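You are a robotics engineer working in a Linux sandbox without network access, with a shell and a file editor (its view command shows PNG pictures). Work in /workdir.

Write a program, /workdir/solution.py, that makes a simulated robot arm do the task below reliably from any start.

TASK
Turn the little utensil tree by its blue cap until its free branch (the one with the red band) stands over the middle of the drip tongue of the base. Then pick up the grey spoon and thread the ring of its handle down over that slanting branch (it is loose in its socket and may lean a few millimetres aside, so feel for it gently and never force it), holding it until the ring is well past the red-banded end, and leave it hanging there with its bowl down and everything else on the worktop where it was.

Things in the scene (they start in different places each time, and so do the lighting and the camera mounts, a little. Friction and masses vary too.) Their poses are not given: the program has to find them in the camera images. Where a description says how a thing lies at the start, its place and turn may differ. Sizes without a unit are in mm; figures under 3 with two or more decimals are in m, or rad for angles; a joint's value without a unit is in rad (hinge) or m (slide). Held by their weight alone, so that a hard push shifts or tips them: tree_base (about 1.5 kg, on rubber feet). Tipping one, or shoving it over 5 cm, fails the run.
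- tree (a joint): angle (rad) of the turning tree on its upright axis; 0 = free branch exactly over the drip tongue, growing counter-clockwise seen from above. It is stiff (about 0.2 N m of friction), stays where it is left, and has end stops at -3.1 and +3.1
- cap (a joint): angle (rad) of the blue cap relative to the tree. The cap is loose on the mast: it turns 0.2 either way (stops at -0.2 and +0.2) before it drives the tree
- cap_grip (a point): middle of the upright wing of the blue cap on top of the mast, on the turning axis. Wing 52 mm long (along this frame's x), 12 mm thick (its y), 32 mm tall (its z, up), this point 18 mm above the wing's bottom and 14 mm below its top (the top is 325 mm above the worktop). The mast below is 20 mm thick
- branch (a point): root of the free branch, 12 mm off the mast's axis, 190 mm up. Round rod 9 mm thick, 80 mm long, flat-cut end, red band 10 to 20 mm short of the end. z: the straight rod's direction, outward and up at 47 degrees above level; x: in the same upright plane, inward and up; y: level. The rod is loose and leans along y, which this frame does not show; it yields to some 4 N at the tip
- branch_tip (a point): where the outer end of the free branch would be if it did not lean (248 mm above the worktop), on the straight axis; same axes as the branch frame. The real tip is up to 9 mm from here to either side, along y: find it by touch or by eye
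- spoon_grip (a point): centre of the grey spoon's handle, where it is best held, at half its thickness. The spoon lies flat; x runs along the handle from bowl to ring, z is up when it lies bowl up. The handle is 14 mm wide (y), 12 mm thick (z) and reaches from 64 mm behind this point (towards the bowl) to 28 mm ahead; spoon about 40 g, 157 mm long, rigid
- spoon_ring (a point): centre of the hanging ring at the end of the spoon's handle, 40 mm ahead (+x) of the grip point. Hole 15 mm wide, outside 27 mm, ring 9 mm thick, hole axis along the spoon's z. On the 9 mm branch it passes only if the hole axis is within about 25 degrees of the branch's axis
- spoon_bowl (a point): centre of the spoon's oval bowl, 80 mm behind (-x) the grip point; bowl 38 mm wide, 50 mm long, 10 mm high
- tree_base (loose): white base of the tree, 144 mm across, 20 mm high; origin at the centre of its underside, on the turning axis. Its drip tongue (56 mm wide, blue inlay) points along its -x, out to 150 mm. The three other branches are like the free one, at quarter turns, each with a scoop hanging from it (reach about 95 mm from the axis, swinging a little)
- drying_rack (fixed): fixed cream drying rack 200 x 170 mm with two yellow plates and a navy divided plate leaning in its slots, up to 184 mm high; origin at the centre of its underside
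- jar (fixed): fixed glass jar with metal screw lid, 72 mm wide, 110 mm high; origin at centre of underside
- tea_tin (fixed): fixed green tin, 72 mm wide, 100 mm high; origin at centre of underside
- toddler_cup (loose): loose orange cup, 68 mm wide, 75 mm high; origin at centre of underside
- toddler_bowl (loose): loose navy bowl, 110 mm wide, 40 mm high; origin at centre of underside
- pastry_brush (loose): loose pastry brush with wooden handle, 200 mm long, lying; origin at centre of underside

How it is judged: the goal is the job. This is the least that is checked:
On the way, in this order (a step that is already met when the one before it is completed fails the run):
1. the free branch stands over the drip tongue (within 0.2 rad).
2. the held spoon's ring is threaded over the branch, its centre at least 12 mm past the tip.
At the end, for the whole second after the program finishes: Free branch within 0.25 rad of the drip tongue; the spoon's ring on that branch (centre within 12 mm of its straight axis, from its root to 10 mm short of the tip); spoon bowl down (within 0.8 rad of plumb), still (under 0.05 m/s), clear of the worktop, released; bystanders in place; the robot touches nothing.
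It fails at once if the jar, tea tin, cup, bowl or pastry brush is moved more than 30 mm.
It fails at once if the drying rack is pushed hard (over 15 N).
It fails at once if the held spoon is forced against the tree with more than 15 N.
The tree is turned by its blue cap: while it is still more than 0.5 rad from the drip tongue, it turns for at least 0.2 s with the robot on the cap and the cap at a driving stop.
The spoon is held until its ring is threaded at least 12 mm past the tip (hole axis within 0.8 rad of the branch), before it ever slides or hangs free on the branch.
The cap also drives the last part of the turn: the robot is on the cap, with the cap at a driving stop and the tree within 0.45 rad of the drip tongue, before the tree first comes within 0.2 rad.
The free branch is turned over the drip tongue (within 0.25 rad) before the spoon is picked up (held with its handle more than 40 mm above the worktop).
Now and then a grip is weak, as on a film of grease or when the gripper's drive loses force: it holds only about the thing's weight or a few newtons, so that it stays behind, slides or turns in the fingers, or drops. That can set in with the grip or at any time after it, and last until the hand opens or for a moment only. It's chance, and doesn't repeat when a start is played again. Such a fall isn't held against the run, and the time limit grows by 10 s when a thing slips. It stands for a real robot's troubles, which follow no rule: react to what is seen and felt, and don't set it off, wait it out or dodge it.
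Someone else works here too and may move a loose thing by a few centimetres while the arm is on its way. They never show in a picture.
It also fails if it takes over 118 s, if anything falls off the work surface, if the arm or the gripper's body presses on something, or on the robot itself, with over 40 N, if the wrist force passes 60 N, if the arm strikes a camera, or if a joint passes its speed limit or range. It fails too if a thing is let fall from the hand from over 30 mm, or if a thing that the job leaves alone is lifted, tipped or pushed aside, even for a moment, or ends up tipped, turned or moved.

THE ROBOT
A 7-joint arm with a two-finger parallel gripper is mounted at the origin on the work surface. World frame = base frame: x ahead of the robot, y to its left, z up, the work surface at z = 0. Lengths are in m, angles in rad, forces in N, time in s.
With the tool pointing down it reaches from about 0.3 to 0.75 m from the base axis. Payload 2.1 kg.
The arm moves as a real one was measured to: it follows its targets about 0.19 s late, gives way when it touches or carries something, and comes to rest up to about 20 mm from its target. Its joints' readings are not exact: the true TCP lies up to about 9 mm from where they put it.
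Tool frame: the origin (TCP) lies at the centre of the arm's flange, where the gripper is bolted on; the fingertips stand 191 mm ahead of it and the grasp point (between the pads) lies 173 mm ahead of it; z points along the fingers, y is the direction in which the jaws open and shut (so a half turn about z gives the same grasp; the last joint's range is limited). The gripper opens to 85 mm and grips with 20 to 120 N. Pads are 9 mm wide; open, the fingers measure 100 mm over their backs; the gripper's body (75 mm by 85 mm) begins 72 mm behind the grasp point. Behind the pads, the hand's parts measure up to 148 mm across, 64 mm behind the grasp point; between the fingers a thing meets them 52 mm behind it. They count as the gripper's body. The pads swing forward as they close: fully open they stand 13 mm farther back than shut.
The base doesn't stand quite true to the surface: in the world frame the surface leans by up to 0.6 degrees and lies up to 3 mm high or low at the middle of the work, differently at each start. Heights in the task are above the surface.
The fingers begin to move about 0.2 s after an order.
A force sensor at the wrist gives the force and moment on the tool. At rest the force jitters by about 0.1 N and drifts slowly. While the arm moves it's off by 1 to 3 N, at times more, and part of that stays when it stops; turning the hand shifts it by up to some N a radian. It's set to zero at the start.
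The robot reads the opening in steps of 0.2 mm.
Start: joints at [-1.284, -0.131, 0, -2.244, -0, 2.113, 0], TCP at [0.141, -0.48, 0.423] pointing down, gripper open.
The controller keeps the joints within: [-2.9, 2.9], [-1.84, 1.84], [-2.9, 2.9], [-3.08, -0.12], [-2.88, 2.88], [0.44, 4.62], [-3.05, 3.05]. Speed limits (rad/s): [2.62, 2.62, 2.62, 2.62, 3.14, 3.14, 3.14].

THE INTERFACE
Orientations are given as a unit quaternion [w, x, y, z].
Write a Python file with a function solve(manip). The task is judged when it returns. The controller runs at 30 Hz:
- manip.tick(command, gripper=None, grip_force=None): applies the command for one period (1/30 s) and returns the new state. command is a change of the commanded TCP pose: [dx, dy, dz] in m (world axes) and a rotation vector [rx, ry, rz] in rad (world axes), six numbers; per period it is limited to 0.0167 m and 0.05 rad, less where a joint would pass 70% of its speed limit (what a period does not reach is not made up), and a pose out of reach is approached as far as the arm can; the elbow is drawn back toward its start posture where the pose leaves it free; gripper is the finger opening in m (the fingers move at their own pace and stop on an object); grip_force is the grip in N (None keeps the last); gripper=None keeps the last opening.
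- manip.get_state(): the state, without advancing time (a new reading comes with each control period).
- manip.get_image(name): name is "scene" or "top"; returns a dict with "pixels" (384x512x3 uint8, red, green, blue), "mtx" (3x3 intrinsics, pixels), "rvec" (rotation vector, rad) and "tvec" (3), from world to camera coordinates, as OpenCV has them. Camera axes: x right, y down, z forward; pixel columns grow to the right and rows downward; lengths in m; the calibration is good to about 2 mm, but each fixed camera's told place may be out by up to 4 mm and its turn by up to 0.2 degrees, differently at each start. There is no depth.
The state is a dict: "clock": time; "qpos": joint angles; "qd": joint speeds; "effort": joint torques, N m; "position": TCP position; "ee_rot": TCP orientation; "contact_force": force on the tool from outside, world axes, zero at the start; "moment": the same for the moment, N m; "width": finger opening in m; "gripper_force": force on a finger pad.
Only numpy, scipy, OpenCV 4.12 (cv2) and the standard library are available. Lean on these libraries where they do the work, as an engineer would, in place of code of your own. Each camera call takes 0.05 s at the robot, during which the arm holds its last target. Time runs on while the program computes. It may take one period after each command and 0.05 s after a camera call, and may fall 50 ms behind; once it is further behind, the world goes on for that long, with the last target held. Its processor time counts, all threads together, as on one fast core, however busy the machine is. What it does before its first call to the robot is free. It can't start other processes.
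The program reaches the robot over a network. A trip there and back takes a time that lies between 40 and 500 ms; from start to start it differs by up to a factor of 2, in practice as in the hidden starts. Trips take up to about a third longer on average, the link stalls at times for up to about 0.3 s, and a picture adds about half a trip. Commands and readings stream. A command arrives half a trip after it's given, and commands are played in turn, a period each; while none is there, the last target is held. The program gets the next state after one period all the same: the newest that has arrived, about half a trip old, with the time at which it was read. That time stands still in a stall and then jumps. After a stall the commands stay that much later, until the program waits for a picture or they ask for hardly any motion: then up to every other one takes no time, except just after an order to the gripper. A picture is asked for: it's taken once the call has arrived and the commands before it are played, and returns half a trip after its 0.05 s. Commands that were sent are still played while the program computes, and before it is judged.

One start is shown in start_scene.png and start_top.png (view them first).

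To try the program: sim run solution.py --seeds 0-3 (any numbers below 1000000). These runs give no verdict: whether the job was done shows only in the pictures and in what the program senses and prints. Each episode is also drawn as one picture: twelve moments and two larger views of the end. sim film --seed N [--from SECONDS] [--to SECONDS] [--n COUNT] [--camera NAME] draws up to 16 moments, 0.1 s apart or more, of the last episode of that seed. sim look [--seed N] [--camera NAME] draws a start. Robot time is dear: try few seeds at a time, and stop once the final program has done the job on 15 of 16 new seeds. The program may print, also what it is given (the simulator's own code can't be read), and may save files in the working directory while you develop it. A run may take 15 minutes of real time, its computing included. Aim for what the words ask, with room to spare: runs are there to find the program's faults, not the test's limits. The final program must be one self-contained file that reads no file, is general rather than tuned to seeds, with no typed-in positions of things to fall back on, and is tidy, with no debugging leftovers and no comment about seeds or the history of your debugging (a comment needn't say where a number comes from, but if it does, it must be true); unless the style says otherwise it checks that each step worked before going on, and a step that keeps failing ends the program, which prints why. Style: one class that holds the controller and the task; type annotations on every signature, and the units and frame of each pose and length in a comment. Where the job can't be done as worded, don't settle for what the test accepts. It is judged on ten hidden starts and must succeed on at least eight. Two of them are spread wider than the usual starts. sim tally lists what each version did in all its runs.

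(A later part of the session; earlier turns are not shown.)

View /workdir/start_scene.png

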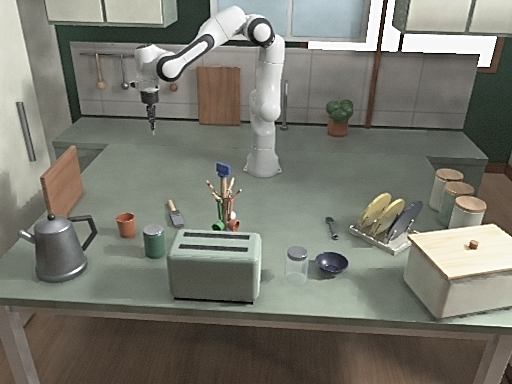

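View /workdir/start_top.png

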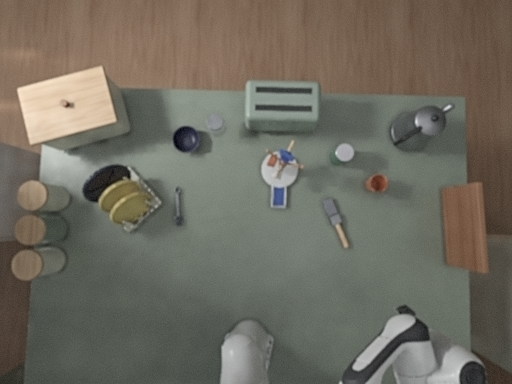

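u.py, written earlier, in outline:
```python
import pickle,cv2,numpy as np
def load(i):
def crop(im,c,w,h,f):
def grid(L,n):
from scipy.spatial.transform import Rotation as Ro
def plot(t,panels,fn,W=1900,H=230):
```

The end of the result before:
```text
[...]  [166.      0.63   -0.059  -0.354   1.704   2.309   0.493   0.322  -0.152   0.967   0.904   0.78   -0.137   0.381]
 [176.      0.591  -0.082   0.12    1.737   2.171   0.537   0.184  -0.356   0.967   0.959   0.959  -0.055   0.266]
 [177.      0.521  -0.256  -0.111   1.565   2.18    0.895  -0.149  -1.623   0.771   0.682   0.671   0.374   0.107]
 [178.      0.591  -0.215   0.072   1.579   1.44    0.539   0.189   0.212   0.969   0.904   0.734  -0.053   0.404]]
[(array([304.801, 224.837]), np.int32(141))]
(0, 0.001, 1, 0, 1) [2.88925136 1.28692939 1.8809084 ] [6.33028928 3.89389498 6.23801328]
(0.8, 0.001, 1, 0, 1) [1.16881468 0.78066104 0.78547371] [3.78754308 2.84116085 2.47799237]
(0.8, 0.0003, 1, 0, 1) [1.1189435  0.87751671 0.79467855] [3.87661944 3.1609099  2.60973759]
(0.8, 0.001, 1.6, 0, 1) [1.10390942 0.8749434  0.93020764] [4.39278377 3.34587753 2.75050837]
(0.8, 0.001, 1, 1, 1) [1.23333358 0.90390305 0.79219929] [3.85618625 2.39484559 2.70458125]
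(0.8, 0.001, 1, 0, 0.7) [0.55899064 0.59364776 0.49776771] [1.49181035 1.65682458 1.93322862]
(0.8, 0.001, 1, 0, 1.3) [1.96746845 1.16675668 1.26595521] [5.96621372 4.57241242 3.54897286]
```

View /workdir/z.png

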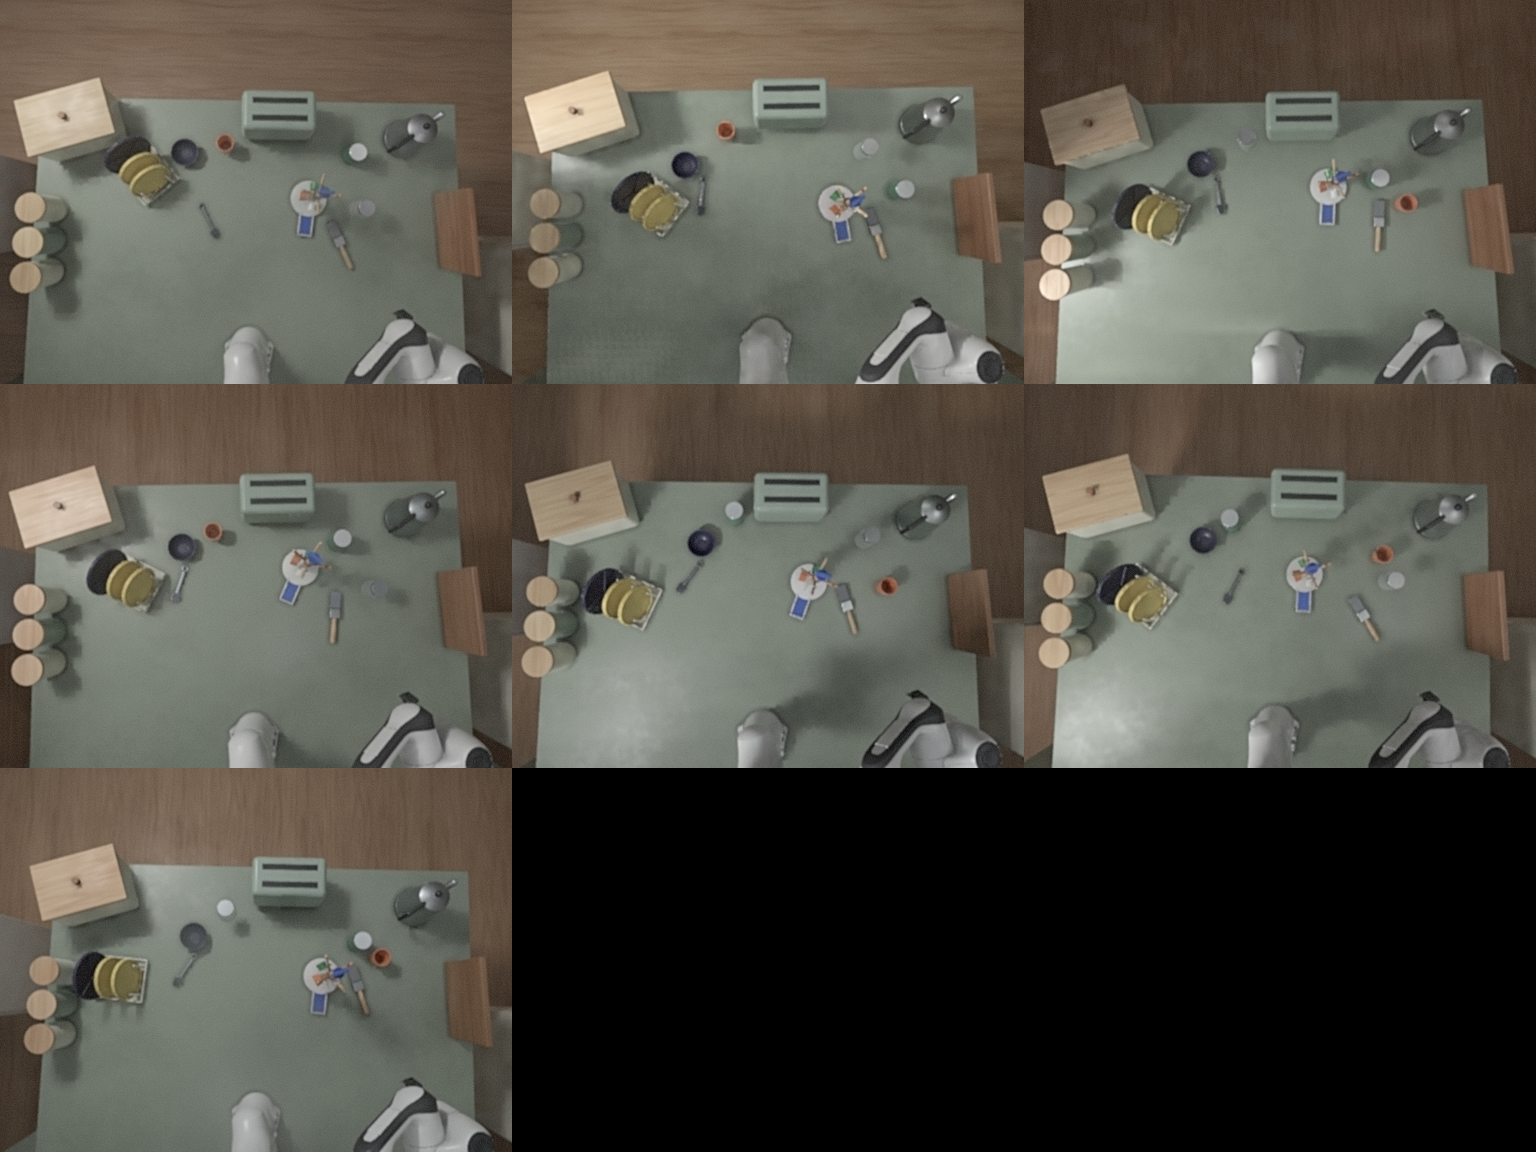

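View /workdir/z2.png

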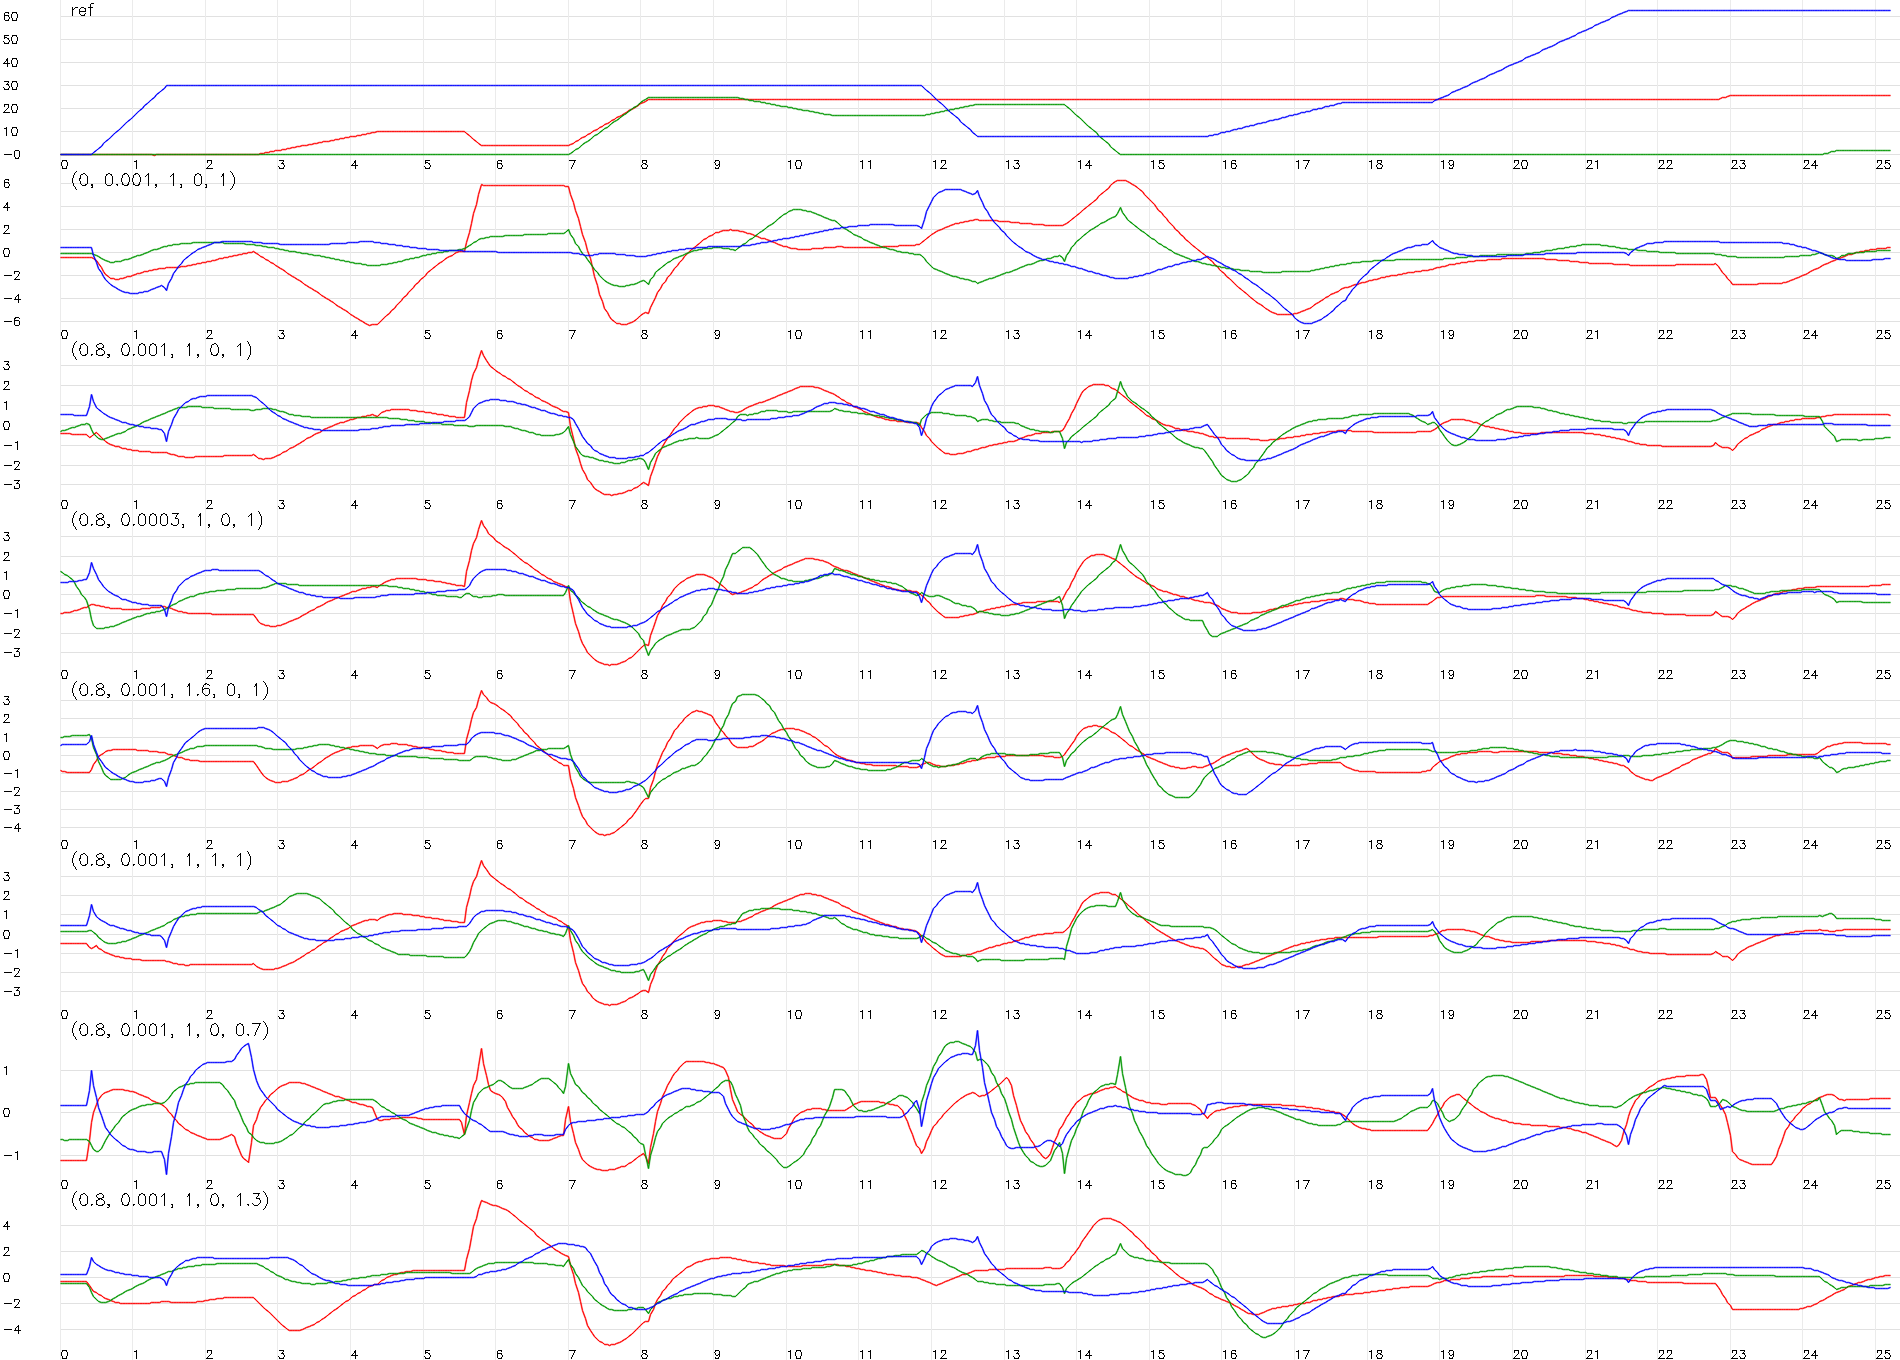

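```bash
cd /workdir; cat > solution.py <<'E'
"""Turn the utensil tree by its cap, then hang the grey spoon on the free branch.

The cameras find things to within about a centimetre; touch does the rest.
Units are m, rad, N and s throughout. Frames:
  world  the robot's base frame, z up
  tool   origin at the flange, z along the fingers, y across the jaws
  spoon  origin at its grip point, x from bowl to ring, z up when it lies flat
A flat pose is (x, y, yaw) in the world frame. The hand's attitude is (yaw, tilt): yaw is the
world heading of the tool's x, and tilt swings the fingers from straight down towards it.
"""
from __future__ import annotations

from collections import deque
from typing import Any, Callable, Sequence

import cv2
import numpy as np
from scipy import ndimage, optimize
from scipy.interpolate import BPoly
from scipy.spatial import cKDTree
from scipy.spatial.transform import Rotation

Array = np.ndarray
View = dict[str, Array]  # "camera": 3x4 world-to-pixel matrix; the rest: colour channels

UP = np.array([0.0, 0.0, 1.0])  # world
PERIOD = 1 / 30  # s

# Arm: modified Denavit-Hartenberg rows (a in m, d in m, alpha in rad) and an impedance model.
LINKS = ((0, 0.333, 0), (0, 0, -np.pi / 2), (0, 0.316, np.pi / 2), (0.0825, 0, np.pi / 2),
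         (-0.0825, 0.384, -np.pi / 2), (0, 0, np.pi / 2), (0.088, 0.107, np.pi / 2))
JOINT_STIFFNESS = np.diag([40.0, 30, 50, 25, 35, 25, 10])  # N m / rad
TOOL_STIFFNESS = np.diag([400.0, 400, 400, 15, 15, 15])  # N / m, N m / rad
JOINT_FRICTION = np.array([0.45, 1.05, 0.5, 1.15, 0.65, 0.62, 0.42])  # N m
WRIST_TURN = 2.85  # rad, usable range of the last joint to either side
FOLDED = 0.225  # m, least shoulder-to-wrist distance that keeps the elbow off its limit
FINGERTIPS = np.array([0.0, 0.0, 0.191])  # m, tool frame

# Tree, in m: heights above the worktop, radii from the turning axis.
WING_LENGTH, WING_THICKNESS, CAP_TOP = 0.052, 0.012, 0.325
CAP_PLAY = 0.2  # rad
ROOT_RADIUS, ROOT_HEIGHT, ROD_LENGTH, ROD_RADIUS = 0.012, 0.190, 0.080, 0.0045
ROD_SLOPE = np.radians(47)  # rad above level

# Spoon, in m, spoon frame.
RING_X, RING_OUTER, RING_HOLE = 0.040, 0.0135, 0.0075
HANDLE_WIDTH, HANDLE_THICKNESS = 0.014, 0.012
SPOON_JAWS = 0.044  # m, opening with which the fingers go over the handle and let go of it


# ---------------------------------------------------------------- geometry

def wrap(angle: float) -> float:
    """The same angle in [-pi, pi), rad."""
    return (angle + np.pi) % (2 * np.pi) - np.pi


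def heading(angle: float) -> Array:
    """Level unit vector, world frame."""
    return np.array([np.cos(angle), np.sin(angle), 0.0])


def attitude(yaw: float, tilt: float) -> Rotation:
    """Tool-to-world rotation."""
    return Rotation.from_euler("ZYX", [yaw, -tilt, np.pi])


def place(pose: Sequence[float], x: Array, y: Array, z: Array | float) -> Array:
    """World points (m) from points (m) in the frame of a flat pose."""
    c, s = np.cos(pose[2]), np.sin(pose[2])
    return np.stack(np.broadcast_arrays(pose[0] + c * x - s * y, pose[1] + s * x + c * y, z), -1)


def rod_points(pose: Sequence[float], along: Array | float, aside: Array | float = 0.0) -> Array:
    """World points (m) `along` (m) a branch from its root and `aside` (m) of it, counter-clockwise.

    The flat pose holds the tree's axis and the heading of the branch.
    """
    return place(pose, ROOT_RADIUS + along * np.cos(ROD_SLOPE), aside,
                 ROOT_HEIGHT + along * np.sin(ROD_SLOPE))


def jacobian(joints: Array) -> Array:
    """Flange twist (world frame) per joint speed."""
    frame, axes, origins = np.eye(4), [], []
    for (a, d, alpha), q in zip(LINKS, joints):
        c, s, ca, sa = np.cos(q), np.sin(q), np.cos(alpha), np.sin(alpha)
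        frame = frame @ np.array([[c, -s, 0, a], [s * ca, c * ca, -sa, -d * sa],
                                  [s * sa, c * sa, ca, d * ca], [0, 0, 0, 1]])
        axes.append(frame[:3, 2])
        origins.append(frame[:3, 3])
    return np.vstack([np.cross(axes, origins[-1] - np.array(origins)).T, np.transpose(axes)])


def wrist_reach(flange: Array, turn: Rotation) -> float:
    """Shoulder-to-wrist distance (m) for a flange pose (m, world frame)."""
    fingers = turn.apply(UP)
    forward = np.cross(fingers, np.cross(flange * [1, 1, 0], fingers))
    wrist = flange - LINKS[6][1] * fingers - LINKS[6][0] * forward / np.linalg.norm(forward)
    return float(np.linalg.norm(wrist - LINKS[0][1] * UP))


# ---------------------------------------------------------------- vision

def make_view(image: dict[str, Any]) -> View:
    """Log colour ratios, which shadows hardly change, and the camera matrix."""
    r, g, b = np.moveaxis(np.log(image["pixels"].astype(np.float32) + 5), 2, 0)
    turn = cv2.Rodrigues(np.asarray(image["rvec"], float))[0]
    return {"camera": image["mtx"] @ np.c_[turn, np.ravel(image["tvec"])],
            "light": (r + g + b) / 3, "red": r - g, "blue": b - np.maximum(r, g),
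            "yellow": np.minimum(r, g) - b, "grey": 0.4 * r + 0.6 * b - g}


def sample(view: View, channel: str, points: Array) -> Array:
    """A channel's values where world points (m) appear."""
    h = points @ view["camera"][:, :3].T + view["camera"][:, 3]
    return ndimage.map_coordinates(view[channel], [h[..., 1] / h[..., 2], h[..., 0] / h[..., 2]],
                                   order=1, mode="nearest")


def lift(view: View, pixels: Array, height: float) -> Array:
    """World x, y (m) of pixels (column, row) that show something at a height (m)."""
    camera = view["camera"]
    plane = np.c_[camera[:, :2], camera[:, 2] * height + camera[:, 3]]
    return cv2.perspectiveTransform(pixels[None].astype(float), np.linalg.inv(plane))[0]


def likeness(a: Array, b: Array) -> float:
    """Normalised correlation."""
    a, b = a - a.mean(), b - b.mean()
    return float(np.sum(a * b) / np.sqrt(np.sum(a * a) * np.sum(b * b) + 1e-12))


def maximise(score: Callable[[Array], float], start: Sequence[float],
             steps: Sequence[float]) -> tuple[Array, float]:
    """The local maximum of a score near a start, and its value."""
    n = len(start)
    best = optimize.minimize(
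        lambda u: -score(start + u * steps), np.zeros(n), method="Nelder-Mead",
        options={"initial_simplex": np.eye(n + 1, n, -1), "xatol": 0.03, "fatol": 1e-3})
    return start + best.x * steps, -best.fun


def find_base(top: View) -> Array | None:
    """Flat pose of the tree's base, with the tongue's heading as its yaw."""
    x, y = np.meshgrid(np.arange(-0.087, 0.165, 0.003), np.arange(-0.087, 0.088, 0.003))
    radius = np.hypot(x, y)
    inlay = ndimage.gaussian_filter(1.0 * ((radius > 0.072) & (abs(x - 0.072) < 0.072)
                                           & (abs(y) < 0.021)), 1.2)
    disc = ndimage.gaussian_filter(1.0 * (radius < 0.072), 1.2)
    tongue = (x > 0.06) & (abs(y) < 0.04)
    rim = (abs(radius - 0.072) < 0.012) & ((x < 0) | (abs(y) > 0.036))

    def score(pose: Array) -> float:
        return min(likeness(sample(top, "blue", place(pose, x[tongue], y[tongue], 0.008)),
                            inlay[tongue]), 0.85) / 2 + likeness(
            sample(top, "blue", place(pose, x[tongue], y[tongue], 0.008)), inlay[tongue]) / 2 + \
            likeness(sample(top, "light", place(pose, x[rim], y[rim], 0.02)), disc[rim])

    fits = []
    labels, count = ndimage.label((top["blue"] > 0.17) & (top["light"] > 3.9))
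    for label in np.flatnonzero(np.bincount(labels.ravel()) > 60)[1:]:
        spot = lift(top, np.argwhere(labels == label)[:, ::-1], 0.008).mean(0)
        poses = [np.r_[spot - 0.108 * heading(a)[:2], a] for a in np.arange(0, 2 * np.pi, 0.1)]
        fits.append(maximise(score, max(poses, key=score), [0.004, 0.004, 0.05]))
    pose, quality = max(fits, key=lambda fit: fit[1], default=(None, 0.0))
    return pose if quality > 1.15 else None


def find_branch(top: View, base: Array) -> tuple[float, float]:
    """World heading (rad) of the free branch's socket, and its tip's lean (m, counter-clockwise)."""
    along = np.linspace(0.04, 0.078, 10)  # m from the root
    quarters = np.arange(4) * np.pi / 2

    def ridge(pose: Sequence[float], lean: float = 0.0) -> float:
        aside = lean * along / ROD_LENGTH + np.array([[0.0], [-0.009], [0.009]])
        rod, left, right = sample(top, "red", rod_points(pose, along, aside))
        return float(np.clip(rod - (left + right) / 2, -0.1, 0.1).mean())

    first = max(np.arange(0, np.pi / 2, 0.04),
                key=lambda a: sum(ridge([*base[:2], a + q]) for q in quarters))
    # The free branch has the red band, the orange scoop opposite and the green one to its left.
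    out, height = np.meshgrid([0.035, 0.045, 0.055], [0.07, 0.08, 0.09])
    scoop = [sample(top, "red", place([*base[:2], a], out, 0, height)).mean()
             for a in first + quarters]
    band = [sample(top, "red", rod_points([*base[:2], a], 0.065, np.linspace(-0.008, 0.008, 7)))
            .max() for a in first + quarters]
    free = first + quarters[np.argmax(band + np.roll(scoop, -2) - np.roll(scoop, -1))]

    def score(fit: Array) -> float:
        """The whole crown; the axis may stray a little from the base's, as the worktop leans."""
        stray = np.sum((fit[:2] - base[:2]) ** 2) / 0.003 ** 2
        return (ridge(fit[:3], fit[3]) + sum(ridge(fit[:3] + [0, 0, q]) for q in quarters[1:])
                - 0.004 * stray - 0.002 * (fit[3] / 0.009) ** 2)

    fit, _ = maximise(score, np.r_[base[:2], free, 0.0], [0.002, 0.002, 0.03, 0.004])
    return float(fit[2]), float(np.clip(fit[3], -0.009, 0.009))


def spoon_template() -> tuple[Array, Array, Array, Array]:
    """x and y (m, spoon frame, every 4 mm), the spoon's blurred outline and a mask around it."""
    x, y = np.meshgrid(np.arange(-120, 69) * 0.001, np.arange(-32, 33) * 0.001)
    ring = np.hypot(x - RING_X, y)
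    shape = (((abs(y) <= HANDLE_WIDTH / 2) & (x > -0.064) & (x < 0.03))
             | ((ring < RING_OUTER) & (ring > RING_HOLE))
             | (np.hypot((x + 0.08) / 0.025, y / 0.019) < 1))
    blurred = ndimage.gaussian_filter(shape.astype(np.float32), 5)
    near = ndimage.distance_transform_edt(~shape) < 14
    return x[::4, ::4], y[::4, ::4], blurred[::4, ::4].copy(), near[::4, ::4]


def find_spoon(top: View) -> tuple[Array, float]:
    """Flat pose of the lying spoon, and how well it fits (up to 1)."""
    x, y, shape, near = spoon_template()
    height = HANDLE_THICKNESS / 2
    grid = np.arange(-120, 121) * 0.004  # m, about the middle of the arm's reach
    middle = (0.45, 0.0)
    gx, gy = np.meshgrid(grid, grid)
    flat = sample(top, "grey", place([*middle, 0], gx, gy, height))
    worktop = np.median(flat[abs(gx) < 0.25])
    top = dict(top, grey=np.clip((top["grey"] - worktop) / 0.075, -0.3, 1.3))
    guesses = []
    for yaw in np.arange(0, 2 * np.pi, np.pi / 24):
        points = place([*middle, yaw], gx, gy, height)
        misfit = cv2.matchTemplate(sample(top, "grey", points), shape, cv2.TM_SQDIFF,
                                   mask=near.astype(np.float32))
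        origins = points[8:8 + misfit.shape[0], 30:30 + misfit.shape[1]]
        misfit[np.hypot(origins[..., 0], origins[..., 1]) > 0.8] = np.inf
        best = np.unravel_index(misfit.argmin(), misfit.shape)
        guesses.append((misfit[best], np.r_[origins[best][:2], yaw]))

    def score(pose: Array) -> float:
        return likeness(sample(top, "grey", place(pose, x[near], y[near], height)), shape[near])

    guesses.sort(key=lambda guess: guess[0])
    return max((maximise(score, pose, [0.003, 0.003, 0.05]) for _, pose in guesses[:5]),
               key=lambda fit: fit[1])


def find_plates(top: View, scene: View, near: Array) -> Array:
    """World points (m) around a place (m, world) that look yellow to both cameras."""
    span = np.arange(-0.24, 0.241, 0.012)
    points = place([*near[:2], 0], *np.meshgrid(span, span, np.arange(0.03, 0.185, 0.012)))
    points = points.reshape(-1, 3)
    yellow = [(sample(view, "yellow", points) > 0.3) & (sample(view, "red", points) < 0.15)
              for view in (top, scene)]
    return points[yellow[0] & yellow[1]]


# ---------------------------------------------------------------- robot and task

class SpoonHanger:
    """Steers one point of the hand (fingertips or spoon ring) and carries out the task with it."""

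    def __init__(self, manip: Any) -> None:
        self.manip = manip
        self.state = manip.get_state()
        self.forces = deque([np.array(self.state["contact_force"])] * 10, 10)  # N, world
        self.jaws, self.grip = 0.085, 20.0  # m, N
        # Reference: the steered point (m, tool frame), its goal (m, world), the hand's attitude.
        self.point = FINGERTIPS
        self.goal = self.position()
        tool_x = self.turn().apply([1, 0, 0])
        self.yaw, self.tilt = float(np.arctan2(tool_x[1], tool_x[0])), 0.0
        # Flange poses (m, rotation; world): last sent, last wanted, and the recent references.
        self.sent = self.wanted = (np.array(self.state["position"]), self.turn())
        self.recent = deque([self.sent] * 15, 15)
        self.trim = np.zeros(6)  # integral correction, m and rad, world
        self.sliding = np.zeros(7)  # each joint's direction of travel, -1 to 1
        # What is known of the scene. Flat poses are as the top camera sees them.
        self.top: View = {}
        self.scene: View = {}
        self.base = np.zeros(3)  # flat pose; yaw is the tongue's heading
        self.branch, self.lean = 0.0, 0.0  # rad, world heading; m
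        self.offset = np.zeros(3)  # m, world: where the arm feels things minus where they are seen
        self.cap_felt = False
        self.spoon = np.zeros(3)  # flat pose at which the spoon was picked up
        self.slant = 0.0  # rad, lean of the hand towards the ring, relative to the spoon's z

    # ------------------------------------------------------------ control

    def turn(self) -> Rotation:
        """Measured tool-to-world rotation."""
        return Rotation.from_quat(self.state["ee_rot"], scalar_first=True)

    def position(self) -> Array:
        """Measured place of the steered point (m, world)."""
        return self.state["position"] + self.turn().apply(self.point)

    def force(self, readings: int = 3) -> Array:
        """Mean of the latest wrist forces (N, world)."""
        return np.mean(list(self.forces)[-readings:], axis=0)

    def steer(self, point: Array) -> None:
        """Steer another point (m, tool frame) from now on, without moving."""
        self.goal = self.goal + attitude(self.yaw, self.tilt).apply(point - self.point)
        self.point = point

    def step(self, correct: bool = True) -> None:
        """One period: the reference, plus integral correction, plus a lead that cancels friction."""
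        turn = attitude(self.yaw, self.tilt)
        due_flange, due_turn = self.recent[0]
        self.recent.append((self.goal - turn.apply(self.point), turn))
        if correct:
            due = due_flange + due_turn.apply(self.point)
            error = np.r_[due - self.position(), 0.5 * (due_turn * self.turn().inv()).as_rotvec()]
            travel = np.linalg.norm(self.goal - due) + 0.2 * (turn * due_turn.inv()).magnitude()
            self.trim += 1.2 * PERIOD * error / (1 + (travel / 0.02) ** 2)
            self.trim = np.clip(self.trim, -0.04, 0.04)
        turn = Rotation.from_rotvec(self.trim[3:]) * turn
        flange = self.goal + self.trim[:3] - turn.apply(self.point)

        jac = jacobian(self.state["qpos"])
        twist = np.r_[flange - self.wanted[0], (turn * self.wanted[1].inv()).as_rotvec()]
        self.wanted = (flange, turn)
        self.sliding = np.clip(self.sliding + np.linalg.pinv(jac, 1e-2) @ twist / 0.001, -1, 1)
        lead = jac @ np.linalg.solve(JOINT_STIFFNESS + jac.T @ TOOL_STIFFNESS @ jac,
                                     JOINT_FRICTION * self.sliding)
        command = np.r_[flange + lead[:3] - self.sent[0],
                        (Rotation.from_rotvec(lead[3:]) * turn * self.sent[1].inv()).as_rotvec()]
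        command /= max(1.0, np.linalg.norm(command[:3]) / 0.016, np.linalg.norm(command[3:]) / 0.048)
        self.sent = (self.sent[0] + command[:3], Rotation.from_rotvec(command[3:]) * self.sent[1])
        self.state = self.manip.tick(command, self.jaws, self.grip)
        self.forces.append(np.array(self.state["contact_force"]))

    def wait(self, seconds: float, correct: bool = True) -> None:
        """Hold the reference."""
        for _ in range(round(seconds / PERIOD)):
            self.step(correct)

    def settle(self, tolerance: float, patience: float = 2.0) -> None:
        """Hold the reference until the point is within a tolerance (m) of it, or patience (s) ends."""
        self.wait(len(self.recent) * PERIOD)
        for _ in range(round(patience / PERIOD)):
            if np.linalg.norm(self.goal - self.position()) < tolerance:
                return
            self.step()

    def move(self, goal: Array, speed: float, yaw: float | None = None, tilt: float | None = None,
             via: Sequence[Array] = (), guard: float = np.inf, correct: bool = True) -> bool:
        """Go to a goal (m, world) at a mean speed (m/s) on a Bezier curve drawn towards `via`.

        Stops and returns False if the wrist force changes by more than `guard` (N).
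        """
        curve = BPoly(np.array([self.goal, *via, goal])[:, None], [0, 1])
        path = curve(np.linspace(0, 1, 60))
        length = np.r_[0, np.cumsum(np.linalg.norm(np.diff(path, axis=0), axis=1) + 1e-9)]
        start = np.array([self.yaw, self.tilt])
        swing = np.array([self.yaw if yaw is None else yaw, self.tilt if tilt is None else tilt]) - start
        seconds = max(length[-1] / speed, np.linalg.norm(swing) / 0.85, 0.2)
        resting = self.force(10)
        for time in np.linspace(0, 1, int(seconds / PERIOD) + 2)[1:]:
            share = time * time * (3 - 2 * time)
            self.goal = curve(np.interp(share * length[-1], length, np.linspace(0, 1, 60)))
            self.yaw, self.tilt = start + share * swing
            self.step(correct)
            if np.linalg.norm(self.force() - resting) > guard:
                self.goal = self.position()
                return False
        return True

    def touch(self, goal: Array, speed: float, threshold: float) -> Array | None:
        """Creep towards a goal (m, world); stop at contact and return where it was (m, world)."""
        resting, start = self.force(10), self.goal
        distance = np.linalg.norm(goal - start)
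        direction = (goal - start) / distance
        for tick in range(1, int(distance / speed / PERIOD) + len(self.recent) + 4):
            self.goal = start + direction * min(distance, tick * speed * PERIOD)
            self.step()
            push = self.force() - resting
            if -push @ direction > threshold or np.linalg.norm(push) > 1.6 * threshold:
                contact = self.position()
                self.goal = start + direction * ((contact - start) @ direction - 0.002)
                return contact
        return None

    def set_jaws(self, width: float, grip: float) -> None:
        """Order an opening (m) with a grip (N) and wait until the fingers have stopped."""
        seconds = len(self.recent) * PERIOD + 0.2 + abs(width - self.state["width"]) / 0.13
        self.jaws, self.grip = width, grip
        self.wait(seconds, correct=False)

    # ------------------------------------------------------------ looking

    def picture(self, name: str) -> View:
        """Take a picture. How long that takes tells the link's delay."""
        view = make_view(self.manip.get_image(name))
        self.state = self.manip.get_state()
        return view

    def survey(self) -> None:
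        """Take both pictures and locate the tree."""
        for _ in range(3):
            self.top = self.picture("top")
            before = self.state["clock"]
            self.scene = self.picture("scene")
            trip = (self.state["clock"] - before - 0.08) / 1.5  # s
            delay = round(np.clip(trip + 0.2, 0.3, 0.75) / PERIOD)
            self.recent = deque([self.recent[-1]] * delay, delay)
            base = find_base(self.top)
            if base is not None:
                self.base = base
                self.branch, self.lean = find_branch(self.top, base)
                return
        raise RuntimeError("the tree's base cannot be seen")

    def has_moved(self, channel: str, points: Array) -> bool:
        """Whether the scene camera's view of world points (m) has changed since the survey."""
        now = self.picture("scene")
        return likeness(sample(now, channel, points), sample(self.scene, channel, points)) < 0.8

    def stand_back(self) -> None:
        """Take the hand to where it hides nothing from the top camera."""
        self.steer(FINGERTIPS)
        rest = np.array([0.29, 0.08, 0.33])  # m, world
        level = max(self.goal[2], rest[2])
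        self.move(rest, 0.22, 0.0, 0.0, via=[np.r_[self.goal[:2], level], np.r_[rest[:2], level]])
        self.wait(0.2)

    def axis(self, height: float) -> Array:
        """The point of the tree's axis at a height (m), as the arm feels it (m, world)."""
        return np.r_[self.base[:2], height] + self.offset

    def tree_angle(self) -> float:
        """Angle (rad) of the free branch from the tongue."""
        return wrap(self.branch - self.base[2])

    # ------------------------------------------------------------ turning the tree

    def feel_wing(self, size: float) -> Array:
        """Close the jaws slowly until a finger meets the wing, which is `size` (m) across.

        Returns the point between the fingertips (m, world) shifted onto the wing's middle plane.
        """
        resting, opening = self.force(8), self.jaws
        across = self.turn().apply([0, 1, 0])
        while self.state["width"] > size - 0.003 and self.jaws > size - 0.012:
            self.jaws = max(self.jaws - 0.011 * PERIOD, 1e-4)
            self.step(correct=False)
            push = (self.force(2) - resting) @ across
            if abs(push) > 0.8 or self.state["gripper_force"] > 4:
                self.jaws = opening
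                return self.position() + across * np.sign(push) * (self.state["width"] - size) / 2
        raise RuntimeError("the fingers did not find the cap's wing")

    def centre_on_cap(self, side: float) -> None:
        """Feel the wing's thickness, then its length with the hand turned by `side` (rad)."""
        yaw = self.yaw
        middle = self.feel_wing(WING_THICKNESS)
        self.set_jaws(0.085, 20)
        across = heading(yaw + np.pi / 2)
        centre = self.goal + across * ((middle - self.goal) @ across)
        self.move(centre - 0.003 * UP, 0.03, yaw + side)
        self.settle(0.002, 0.6)
        self.wait(0.2, correct=False)
        middle = self.feel_wing(WING_LENGTH)
        centre += heading(yaw) * ((middle - centre) @ heading(yaw))
        self.wait(0.4, correct=False)
        self.move(centre, 0.03, yaw)
        self.offset[:2] = centre[:2] - self.base[:2]
        self.cap_felt = True

    def turn_cap(self) -> None:
        """One go at driving the tree to the tongue with the cap. Ends above the cap."""
        sweep = -self.tree_angle() - np.sign(self.tree_angle()) * (CAP_PLAY + 0.02)  # rad
        ahead = np.arctan2(self.base[1], self.base[0])  # yaw at which the last joint is centred
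        yaw = ahead - sweep / 2 + wrap(2 * (self.branch - ahead + sweep / 2)) / 2
        if abs(yaw - ahead) > WRIST_TURN:
            yaw -= np.pi * np.sign(yaw - ahead)
        above, level = self.axis(CAP_TOP + 0.035), self.axis(CAP_TOP - 0.021)
        self.jaws = 0.046
        self.move(above, 0.25, yaw, 0.0, via=[np.r_[self.goal[:2], 0.42], above + 0.04 * UP])
        self.settle(0.004, 0.5)
        aside, height = np.meshgrid(np.arange(-0.04, 0.041, 0.004), np.arange(0.27, 0.335, 0.004))
        if self.has_moved("blue", place([*self.base[:2], 0], 0, aside, height)):
            print("the tree was moved; looking again")
            return
        if not self.move(level, 0.05, guard=4.0):
            print("the fingers met something over the cap; looking again")
        else:
            self.settle(0.002, 0.5)
            if not self.cap_felt:
                self.wait(0.2, correct=False)
                self.centre_on_cap(np.pi / 2 * np.sign(ahead - yaw))
                self.jaws = 0.03
            self.settle(0.001, 1.2)
            self.set_jaws(0.0, 70)
            if abs(self.state["width"] - WING_THICKNESS) < 0.004:
                end = np.clip(yaw + sweep, ahead - WRIST_TURN, ahead + WRIST_TURN)
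                self.move(self.goal, 0.03, end, correct=False)
                self.wait(0.3, correct=False)
            else:
                print("the jaws did not close on the wing; looking again")
                self.cap_felt = False
            self.set_jaws(0.046, 20)
        self.move(np.r_[self.goal[:2], above[2] + 0.01], 0.1)

    def turn_tree(self) -> None:
        """Turn the free branch over the middle of the tongue, checking by eye."""
        for attempt in range(5):
            if abs(self.tree_angle()) < (0.08 if attempt < 3 else 0.14):
                print(f"the free branch stands {self.tree_angle():+.2f} rad from the tongue")
                return
            if attempt < 4:
                self.turn_cap()
                self.stand_back()
                self.survey()
        raise RuntimeError("the tree would not turn to the tongue")

    # ------------------------------------------------------------ picking up the spoon

    def rod(self) -> tuple[Array, float, Array]:
        """The free branch as the arm should feel it: its tip (m, world), the hand's yaw (rad)
        for threading, and the world unit vectors inward-up, sideways and outward along it."""
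        tip = rod_points([*self.base[:2], self.branch], ROD_LENGTH, self.lean) + self.offset
        yaw = wrap(self.branch + np.pi + self.lean / (ROD_LENGTH * np.cos(ROD_SLOPE)))
        return tip, yaw, Rotation.from_euler("ZY", [yaw, ROD_SLOPE - np.pi / 2]).as_matrix().T

    def plan_grasp(self) -> tuple[float, float]:
        """Choose the hand's slant (rad) and the distance (m) from the ring at which to grip.

        Slanting keeps the elbow off its limit at a near tree; the hand must also stay clear of
        the tree and the plates as it goes down to the spoon.
        """
        crown = [rod_points([*self.base[:2], self.branch + quarter], np.linspace(0, ROD_LENGTH, 9))
                 for quarter in np.arange(4) * np.pi / 2]
        angle, height = np.meshgrid(np.arange(0, 2 * np.pi, 0.3), np.arange(0.02, CAP_TOP, 0.015))
        radius = np.select([height < 0.03, height < 0.12, height < 0.2, height < 0.27],
                           [0.068, 0.06, 0.04, 0.008], 0.022)
        trunk = place(self.base, radius * np.cos(angle), radius * np.sin(angle), height)
        obstacles = cKDTree(np.vstack([*crown, trunk.reshape(-1, 3),
                                       find_plates(self.top, self.scene, self.spoon)]))
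        # The hand as balls: x, y, z (tool frame) and radius, m.
        hand = np.array([[0, side * y, z, r] for side in (-1, 1) for y, z, r in
                         ((0.024, 0.18, 0.008), (0.026, 0.15, 0.014), (0.045, 0.11, 0.022),
                          (0.04, 0.08, 0.025))]
                        + [[0, 0, z, 0.045] for z in (0.06, 0.02, -0.02, -0.06)]
                        + [[0, 0, z, 0.052] for z in (-0.1, -0.14)]
                        + [[0.05, 0.03, -0.035, 0.022], [0.03, 0.05, -0.035, 0.022]])
        tip, yaw, (inward, _, outward) = self.rod()

        def merit(grasp: tuple[float, float]) -> float:
            slant, span = grasp
            grip = place(self.spoon, RING_X - span, 0.0, 0.0)
            balls = grip + attitude(self.spoon[2], -slant).apply(hand[:, :3] - FINGERTIPS)
            path = balls + np.arange(0, 0.25, 0.015)[:, None, None] * UP
            clearance = np.min(obstacles.query(path)[0] - hand[:, 3])
            turn = attitude(yaw, np.pi / 2 - ROD_SLOPE - slant)
            flange = tip + 0.02 * outward - (0.03 + span) * inward - turn.apply(FINGERTIPS)
            return (min(clearance, 0.03) + 2 * min(clearance, 0.012)
                    + min(wrist_reach(flange, turn), FOLDED)
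                    - 0.01 * abs(slant - np.radians(15)) - 0.1 * abs(span - 0.056))

        return max(((np.radians(degrees), span) for degrees in range(0, 31, 3)
                    for span in (0.05, 0.056, 0.064, 0.072)), key=merit)

    def holding(self) -> bool:
        """Whether the jaws are shut on something as wide as the handle."""
        return self.jaws == 0.0 and abs(self.state["width"] - HANDLE_WIDTH) < 0.0035

    def pick_spoon(self) -> bool:
        """One go at gripping the spoon and lifting it. On success its ring is the steered point."""
        self.spoon, quality = find_spoon(self.top)
        if quality < 0.7:
            print("the spoon cannot be seen")
            return False
        self.slant, span = self.plan_grasp()
        ahead = np.arctan2(self.spoon[1], self.spoon[0])
        yaw = ahead + wrap(self.spoon[2] - ahead)
        grip = place(self.spoon, RING_X - span, 0.0, 0.0) + self.offset
        self.jaws = SPOON_JAWS
        high = np.r_[grip[:2], 0.33]
        clear = self.move(grip + 0.2 * UP, 0.22, yaw, -self.slant, via=[high, high])
        self.wait(0.3)
        clear = clear and self.move(grip + 0.035 * UP, 0.09, guard=6.0)
        self.settle(0.003, 0.4)
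        x, y, _, near = spoon_template()
        if not clear or self.has_moved("grey", place(self.spoon, x[near], y[near], 0.006)):
            print("the spoon was moved, or the way to it is blocked; looking again")
            return False
        self.wait(0.2)
        worktop = self.touch(grip - 0.018 * UP, 0.016, 2.5)
        if worktop is None:
            print("the fingers did not reach the worktop")
            return False
        self.goal = np.r_[grip[:2], worktop[2] + 0.003]
        self.settle(0.001, 0.8)
        self.set_jaws(0.0, 90)
        if not self.holding():
            print("the jaws did not close on the handle; looking again")
            self.set_jaws(SPOON_JAWS, 20)
            return False
        # The lower corner of a fingertip touched, while the open pads stood a little way back.
        self.offset[2] = worktop[2] + 0.0015 - 0.0045 * np.sin(self.slant)
        ring = place(self.spoon, RING_X, 0.0, HANDLE_THICKNESS / 2) + self.offset
        self.steer(self.turn().inv().apply(ring - self.state["position"]) * [1, 0, 1])
        self.move(self.goal + 0.05 * UP, 0.07)
        self.wait(0.3)
        return self.holding()

    # ------------------------------------------------------------ hanging the spoon

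    def carry(self) -> None:
        """Bring the ring round the tree to just below the free branch's end."""
        tip, yaw, (inward, sideways, outward) = self.rod()
        stand_off = tip + 0.02 * outward - 0.03 * inward
        aside = (self.goal - stand_off) @ sideways
        lifted = np.r_[self.goal[:2], stand_off[2] + 0.02]
        corner = stand_off + sideways * aside + 0.03 * outward
        self.move(stand_off, 0.16, yaw, np.pi / 2 - ROD_SLOPE - self.slant,
                  via=[lifted, lifted, corner, corner])
        self.settle(0.003, 0.6)

    def feel_rod(self, side: float) -> Array | None:
        """Touch the branch with the outside of the ring, from below and from one side (+1 or -1).

        Returns the place of its tip (m, world). Ends just off the tip, beside the branch.
        """
        tip, _, (inward, sideways, outward) = self.rod()
        apart = RING_OUTER + ROD_RADIUS  # m between the centres at a touch
        level = tip - 0.013 * outward
        if not self.move(level - (apart + 0.011) * inward, 0.03, guard=3.0):
            return None
        self.settle(0.002, 0.5)
        below = self.touch(level - (apart - 0.014) * inward, 0.007, 1.0)
        if below is None:
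            return None
        centre = level + inward * ((below - level) @ inward + apart)
        start = centre + side * (apart + 0.007) * sideways
        self.move(start, 0.035, via=[start - (apart + 0.008) * inward] * 2)
        self.settle(0.002, 0.5)
        beside = self.touch(centre + side * (apart - 0.009) * sideways, 0.006, 0.9)
        if beside is None:
            return None
        plane = np.array([inward, sideways])
        touches = (np.array([below, beside]) - centre) @ plane.T
        fit = optimize.least_squares(
            lambda rod: 1000 * (np.linalg.norm(touches - rod, axis=1) - apart), np.zeros(2))
        self.move(self.goal + 0.003 * side * sideways + 0.027 * outward, 0.04)
        print("DBG rod", (centre + fit.x @ plane - level) @ plane.T * 1000, touches * 1000)
        return centre + fit.x @ plane + 0.013 * outward

    def slide_on(self, tip: Array, depth: float, speed: float, dip: float = 0.0) -> float:
        """Slide the ring along the branch to a depth (m) past its tip (m, world), giving way to
        side forces, while the bowl dips by an angle (rad). Returns the depth reached (m)."""
        _, _, (_, _, outward) = self.rod()
        resting, tilt = self.force(10), self.tilt
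        distance = depth - (tip - self.goal) @ outward
        ticks = max(int(distance / speed / PERIOD), 1)
        for tick in range(ticks + len(self.recent)):
            push = self.force() - resting
            along = push @ outward
            across = push - along * outward
            if along > 2.5 or np.linalg.norm(across) > 5 or not self.holding():
                self.goal = self.goal + outward * ((self.position() - self.goal) @ outward + 0.002)
                break
            if tick < ticks:
                self.goal = self.goal - outward * distance / ticks
                self.tilt = tilt + dip * (tick + 1) / ticks
            size = np.linalg.norm(across)
            if size > 0.7:
                self.goal = self.goal + 0.002 * PERIOD * across * (1 - 0.7 / size)
            self.step()
        return float((tip - self.position()) @ outward)

    def thread(self, side: float) -> bool:
        """One go at threading the ring well down the branch. If it fails, the ring is withdrawn."""
        tip, _, (inward, _, outward) = self.rod()
        felt = self.feel_rod(side)
        if felt is not None:
            self.move(felt + 0.014 * outward, 0.03)
            self.settle(0.001, 1.5)
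            reached = self.slide_on(felt, 0.026, 0.011)
            print("DBG reached", reached)
            if reached > 0.02:
                # A threaded ring cannot be drawn away from the branch.
                caught = self.touch(self.goal - 0.009 * inward, 0.007, 0.9)
                print("DBG caught", None if caught is None else (caught - felt) @ inward)
                if caught is not None:
                    self.goal = self.goal + inward * ((caught - self.goal) @ inward
                                                      + RING_HOLE - ROD_RADIUS)
                    self.wait(0.9)
                    reached = self.slide_on(felt, 0.056, 0.016, np.radians(12))
                    if reached > 0.035:
                        print(f"the ring is {1000 * reached:.0f} mm past the tip")
                        return True
        print("the ring did not go onto the branch")
        self.move(self.goal + outward * (0.022 - (self.goal - tip) @ outward), 0.03)
        return False

    def let_go(self) -> None:
        """Open the jaws and withdraw parallel to the branch."""
        _, _, (_, _, outward) = self.rod()
        self.set_jaws(SPOON_JAWS, 20)
        self.steer(FINGERTIPS)
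        self.move(self.goal + 0.08 * outward, 0.08, tilt=min(self.tilt, 0.2))

    def run(self) -> None:
        """The whole task."""
        self.survey()
        self.turn_tree()
        for _ in range(3):
            if self.pick_spoon():
                self.carry()
                self.picture("top"); self.picture("scene")
                if self.thread(1.0) or self.thread(-1.0):
                    self.let_go()
                    self.stand_back()
                    self.survey()
                return
            self.stand_back()
            self.survey()


def solve(manip: Any) -> None:
    """Entry point."""
    try:
        SpoonHanger(manip).run()
    except RuntimeError as reason:
        print(f"stopped: {reason}")
E
cat > devtail.py <<'E'

_solve=solve
def solve(manip):
    import pickle,time,builtins,sys
    log=[];ims=[];ev=[]
    class M:
        def get_state(s):return manip.get_state()
        def get_image(s,n):
            im=manip.get_image(n);ims.append((n,im,manip.get_state(),dict(point=H[0].point,jaws=H[0].jaws)));return im
        def tick(s,c,g=None,f=None):
            st=manip.tick(c,g,f);h=H[0];log.append(dict(st,goal=h.goal,point=h.point,yaw=h.yaw,tilt=h.tilt,trim=h.trim.copy(),jaws=g,lag=len(h.recent)));return st
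    H=[]
    init=SpoonHanger.__init__
    def i2(s,m):H.append(s);init(s,m)
    SpoonHanger.__init__=i2
    np.set_printoptions(precision=4,suppress=True,linewidth=200)
    for n in 'survey feel_wing centre_on_cap turn_cap plan_grasp pick_spoon carry feel_rod thread let_go has_moved lay_down inspect_spoon hangs'.split():
        if not hasattr(SpoonHanger,n):continue
        def mk(f,n):
            def w(s,*a,**k):
                t=s.state['clock'];r=f(s,*a,**k);x=''
                if n=='survey':x=f'base {s.base} ang {s.tree_angle():.3f} lean {s.lean:.4f} lag {len(s.recent)}'
                if n in('centre_on_cap','pick_spoon'):x=f'off {s.offset} spoon {s.spoon} pt {s.point}'
                ev.append((n,t,s.state['clock']));print(f'[{t:.1f}-{s.state["clock"]:.1f}] {n} {"" if r is None else r} {x}');return r
            return w
        setattr(SpoonHanger,n,mk(getattr(SpoonHanger,n),n))
    try:_solve(M())
    finally:
        k=int(ims[0][1]['tvec'].ravel()[0]*1e6)%1000000
        print('log',k);pickle.dump((log,ims,ev),open(f'/workdir/data/run_{k}.pkl','wb'))
E
cat > dev.sh <<'E'
cat solution.py devtail.py > dev.py; sim run dev.py --seeds $1
E
cat > tv.py <<'E'
from u import *;import solution as S,time
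np.set_printoptions(precision=3,suppress=True,linewidth=200)
c=load(1)['top'];Z=[];t=time.process_time()
V=[(i,load(i)['top']) for i in range(12)]+[(s,dict(c,pixels=cv2.imread(f'looks/{s}.png')[:,:,::-1])) for s in range(100,180)]
for s,im in V:
    v=S.make_view(im);b=S.find_base(v)
    if b is None:print(s,'none');continue
    a,l=S.find_branch(v,b);sp,q=S.find_spoon(v);Z.append([s,*b,S.wrap(a-b[2]),l*1e3,*sp[:2],S.wrap(sp[2]),q])
Z=np.array(Z);print(Z[:12]);print(Z.min(0),Z.max(0));print(Z[Z[:,-1].argsort()[:6]]);print((time.process_time()-t)/92)
E
python3 tv.py
```

```text
[[ 0.     0.593 -0.23   2.684  2.148  1.874  0.564  0.17   0.227  0.973]
 [ 1.     0.604 -0.056  3.385  1.475  6.825  0.522  0.163  0.389  0.953]
 [ 2.     0.641 -0.165  2.741  1.877 -2.454  0.522  0.146 -0.022  0.96 ]
 [ 3.     0.665 -0.261  3.134  1.137  5.547  0.557  0.209 -0.071  0.959]
 [ 4.     0.566 -0.018  2.704  1.887  1.196  0.473  0.2    0.227  0.955]
 [ 5.     0.511  0.019  2.878  1.134 -0.618  0.472  0.164  0.046  0.943]
 [ 6.     0.5   -0.214  2.97   2.345  2.323  0.583  0.308 -0.238  0.96 ]
 [ 7.     0.67  -0.172  2.842  1.479 -2.656  0.547  0.321 -0.021  0.972]
 [ 8.     0.581 -0.115  3.27   2.26  -2.257  0.614  0.069 -0.599  0.932]
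 [ 9.     0.658 -0.133  3.264  2.022  4.402  0.63   0.066  0.046  0.956]
 [10.     0.654 -0.181  2.784  1.753  8.022  0.566  0.172  0.411  0.965]
 [11.     0.536 -0.243  2.717  1.247 -2.213  0.466  0.35   0.116  0.939]]
[ 0.     0.462 -0.303  2.632 -1.837 -9.     0.39   0.038 -1.009  0.831] [179.      0.697   0.027   3.41    2.41    9.      0.665   0.365   0.818   0.982]
[[177.      0.521  -0.256   3.06    2.005   1.306   0.577   0.27   -0.605   0.831]
 [160.      0.594  -0.096   3.106   1.872  -4.075   0.574   0.174  -0.485   0.905]
 [157.      0.561  -0.16    2.802   1.538  -1.083   0.611   0.298  -0.661   0.915]
 [173.      0.559  -0.205   3.033   1.539   4.384   0.506   0.203   0.454   0.929]
 [159.      0.563  -0.227   2.891   2.41    6.289   0.632   0.123  -0.708   0.93 ]
 [  8.      0.581  -0.115   3.27    2.26   -2.257   0.614   0.069  -0.599   0.932]]
0.5130107447173913
```

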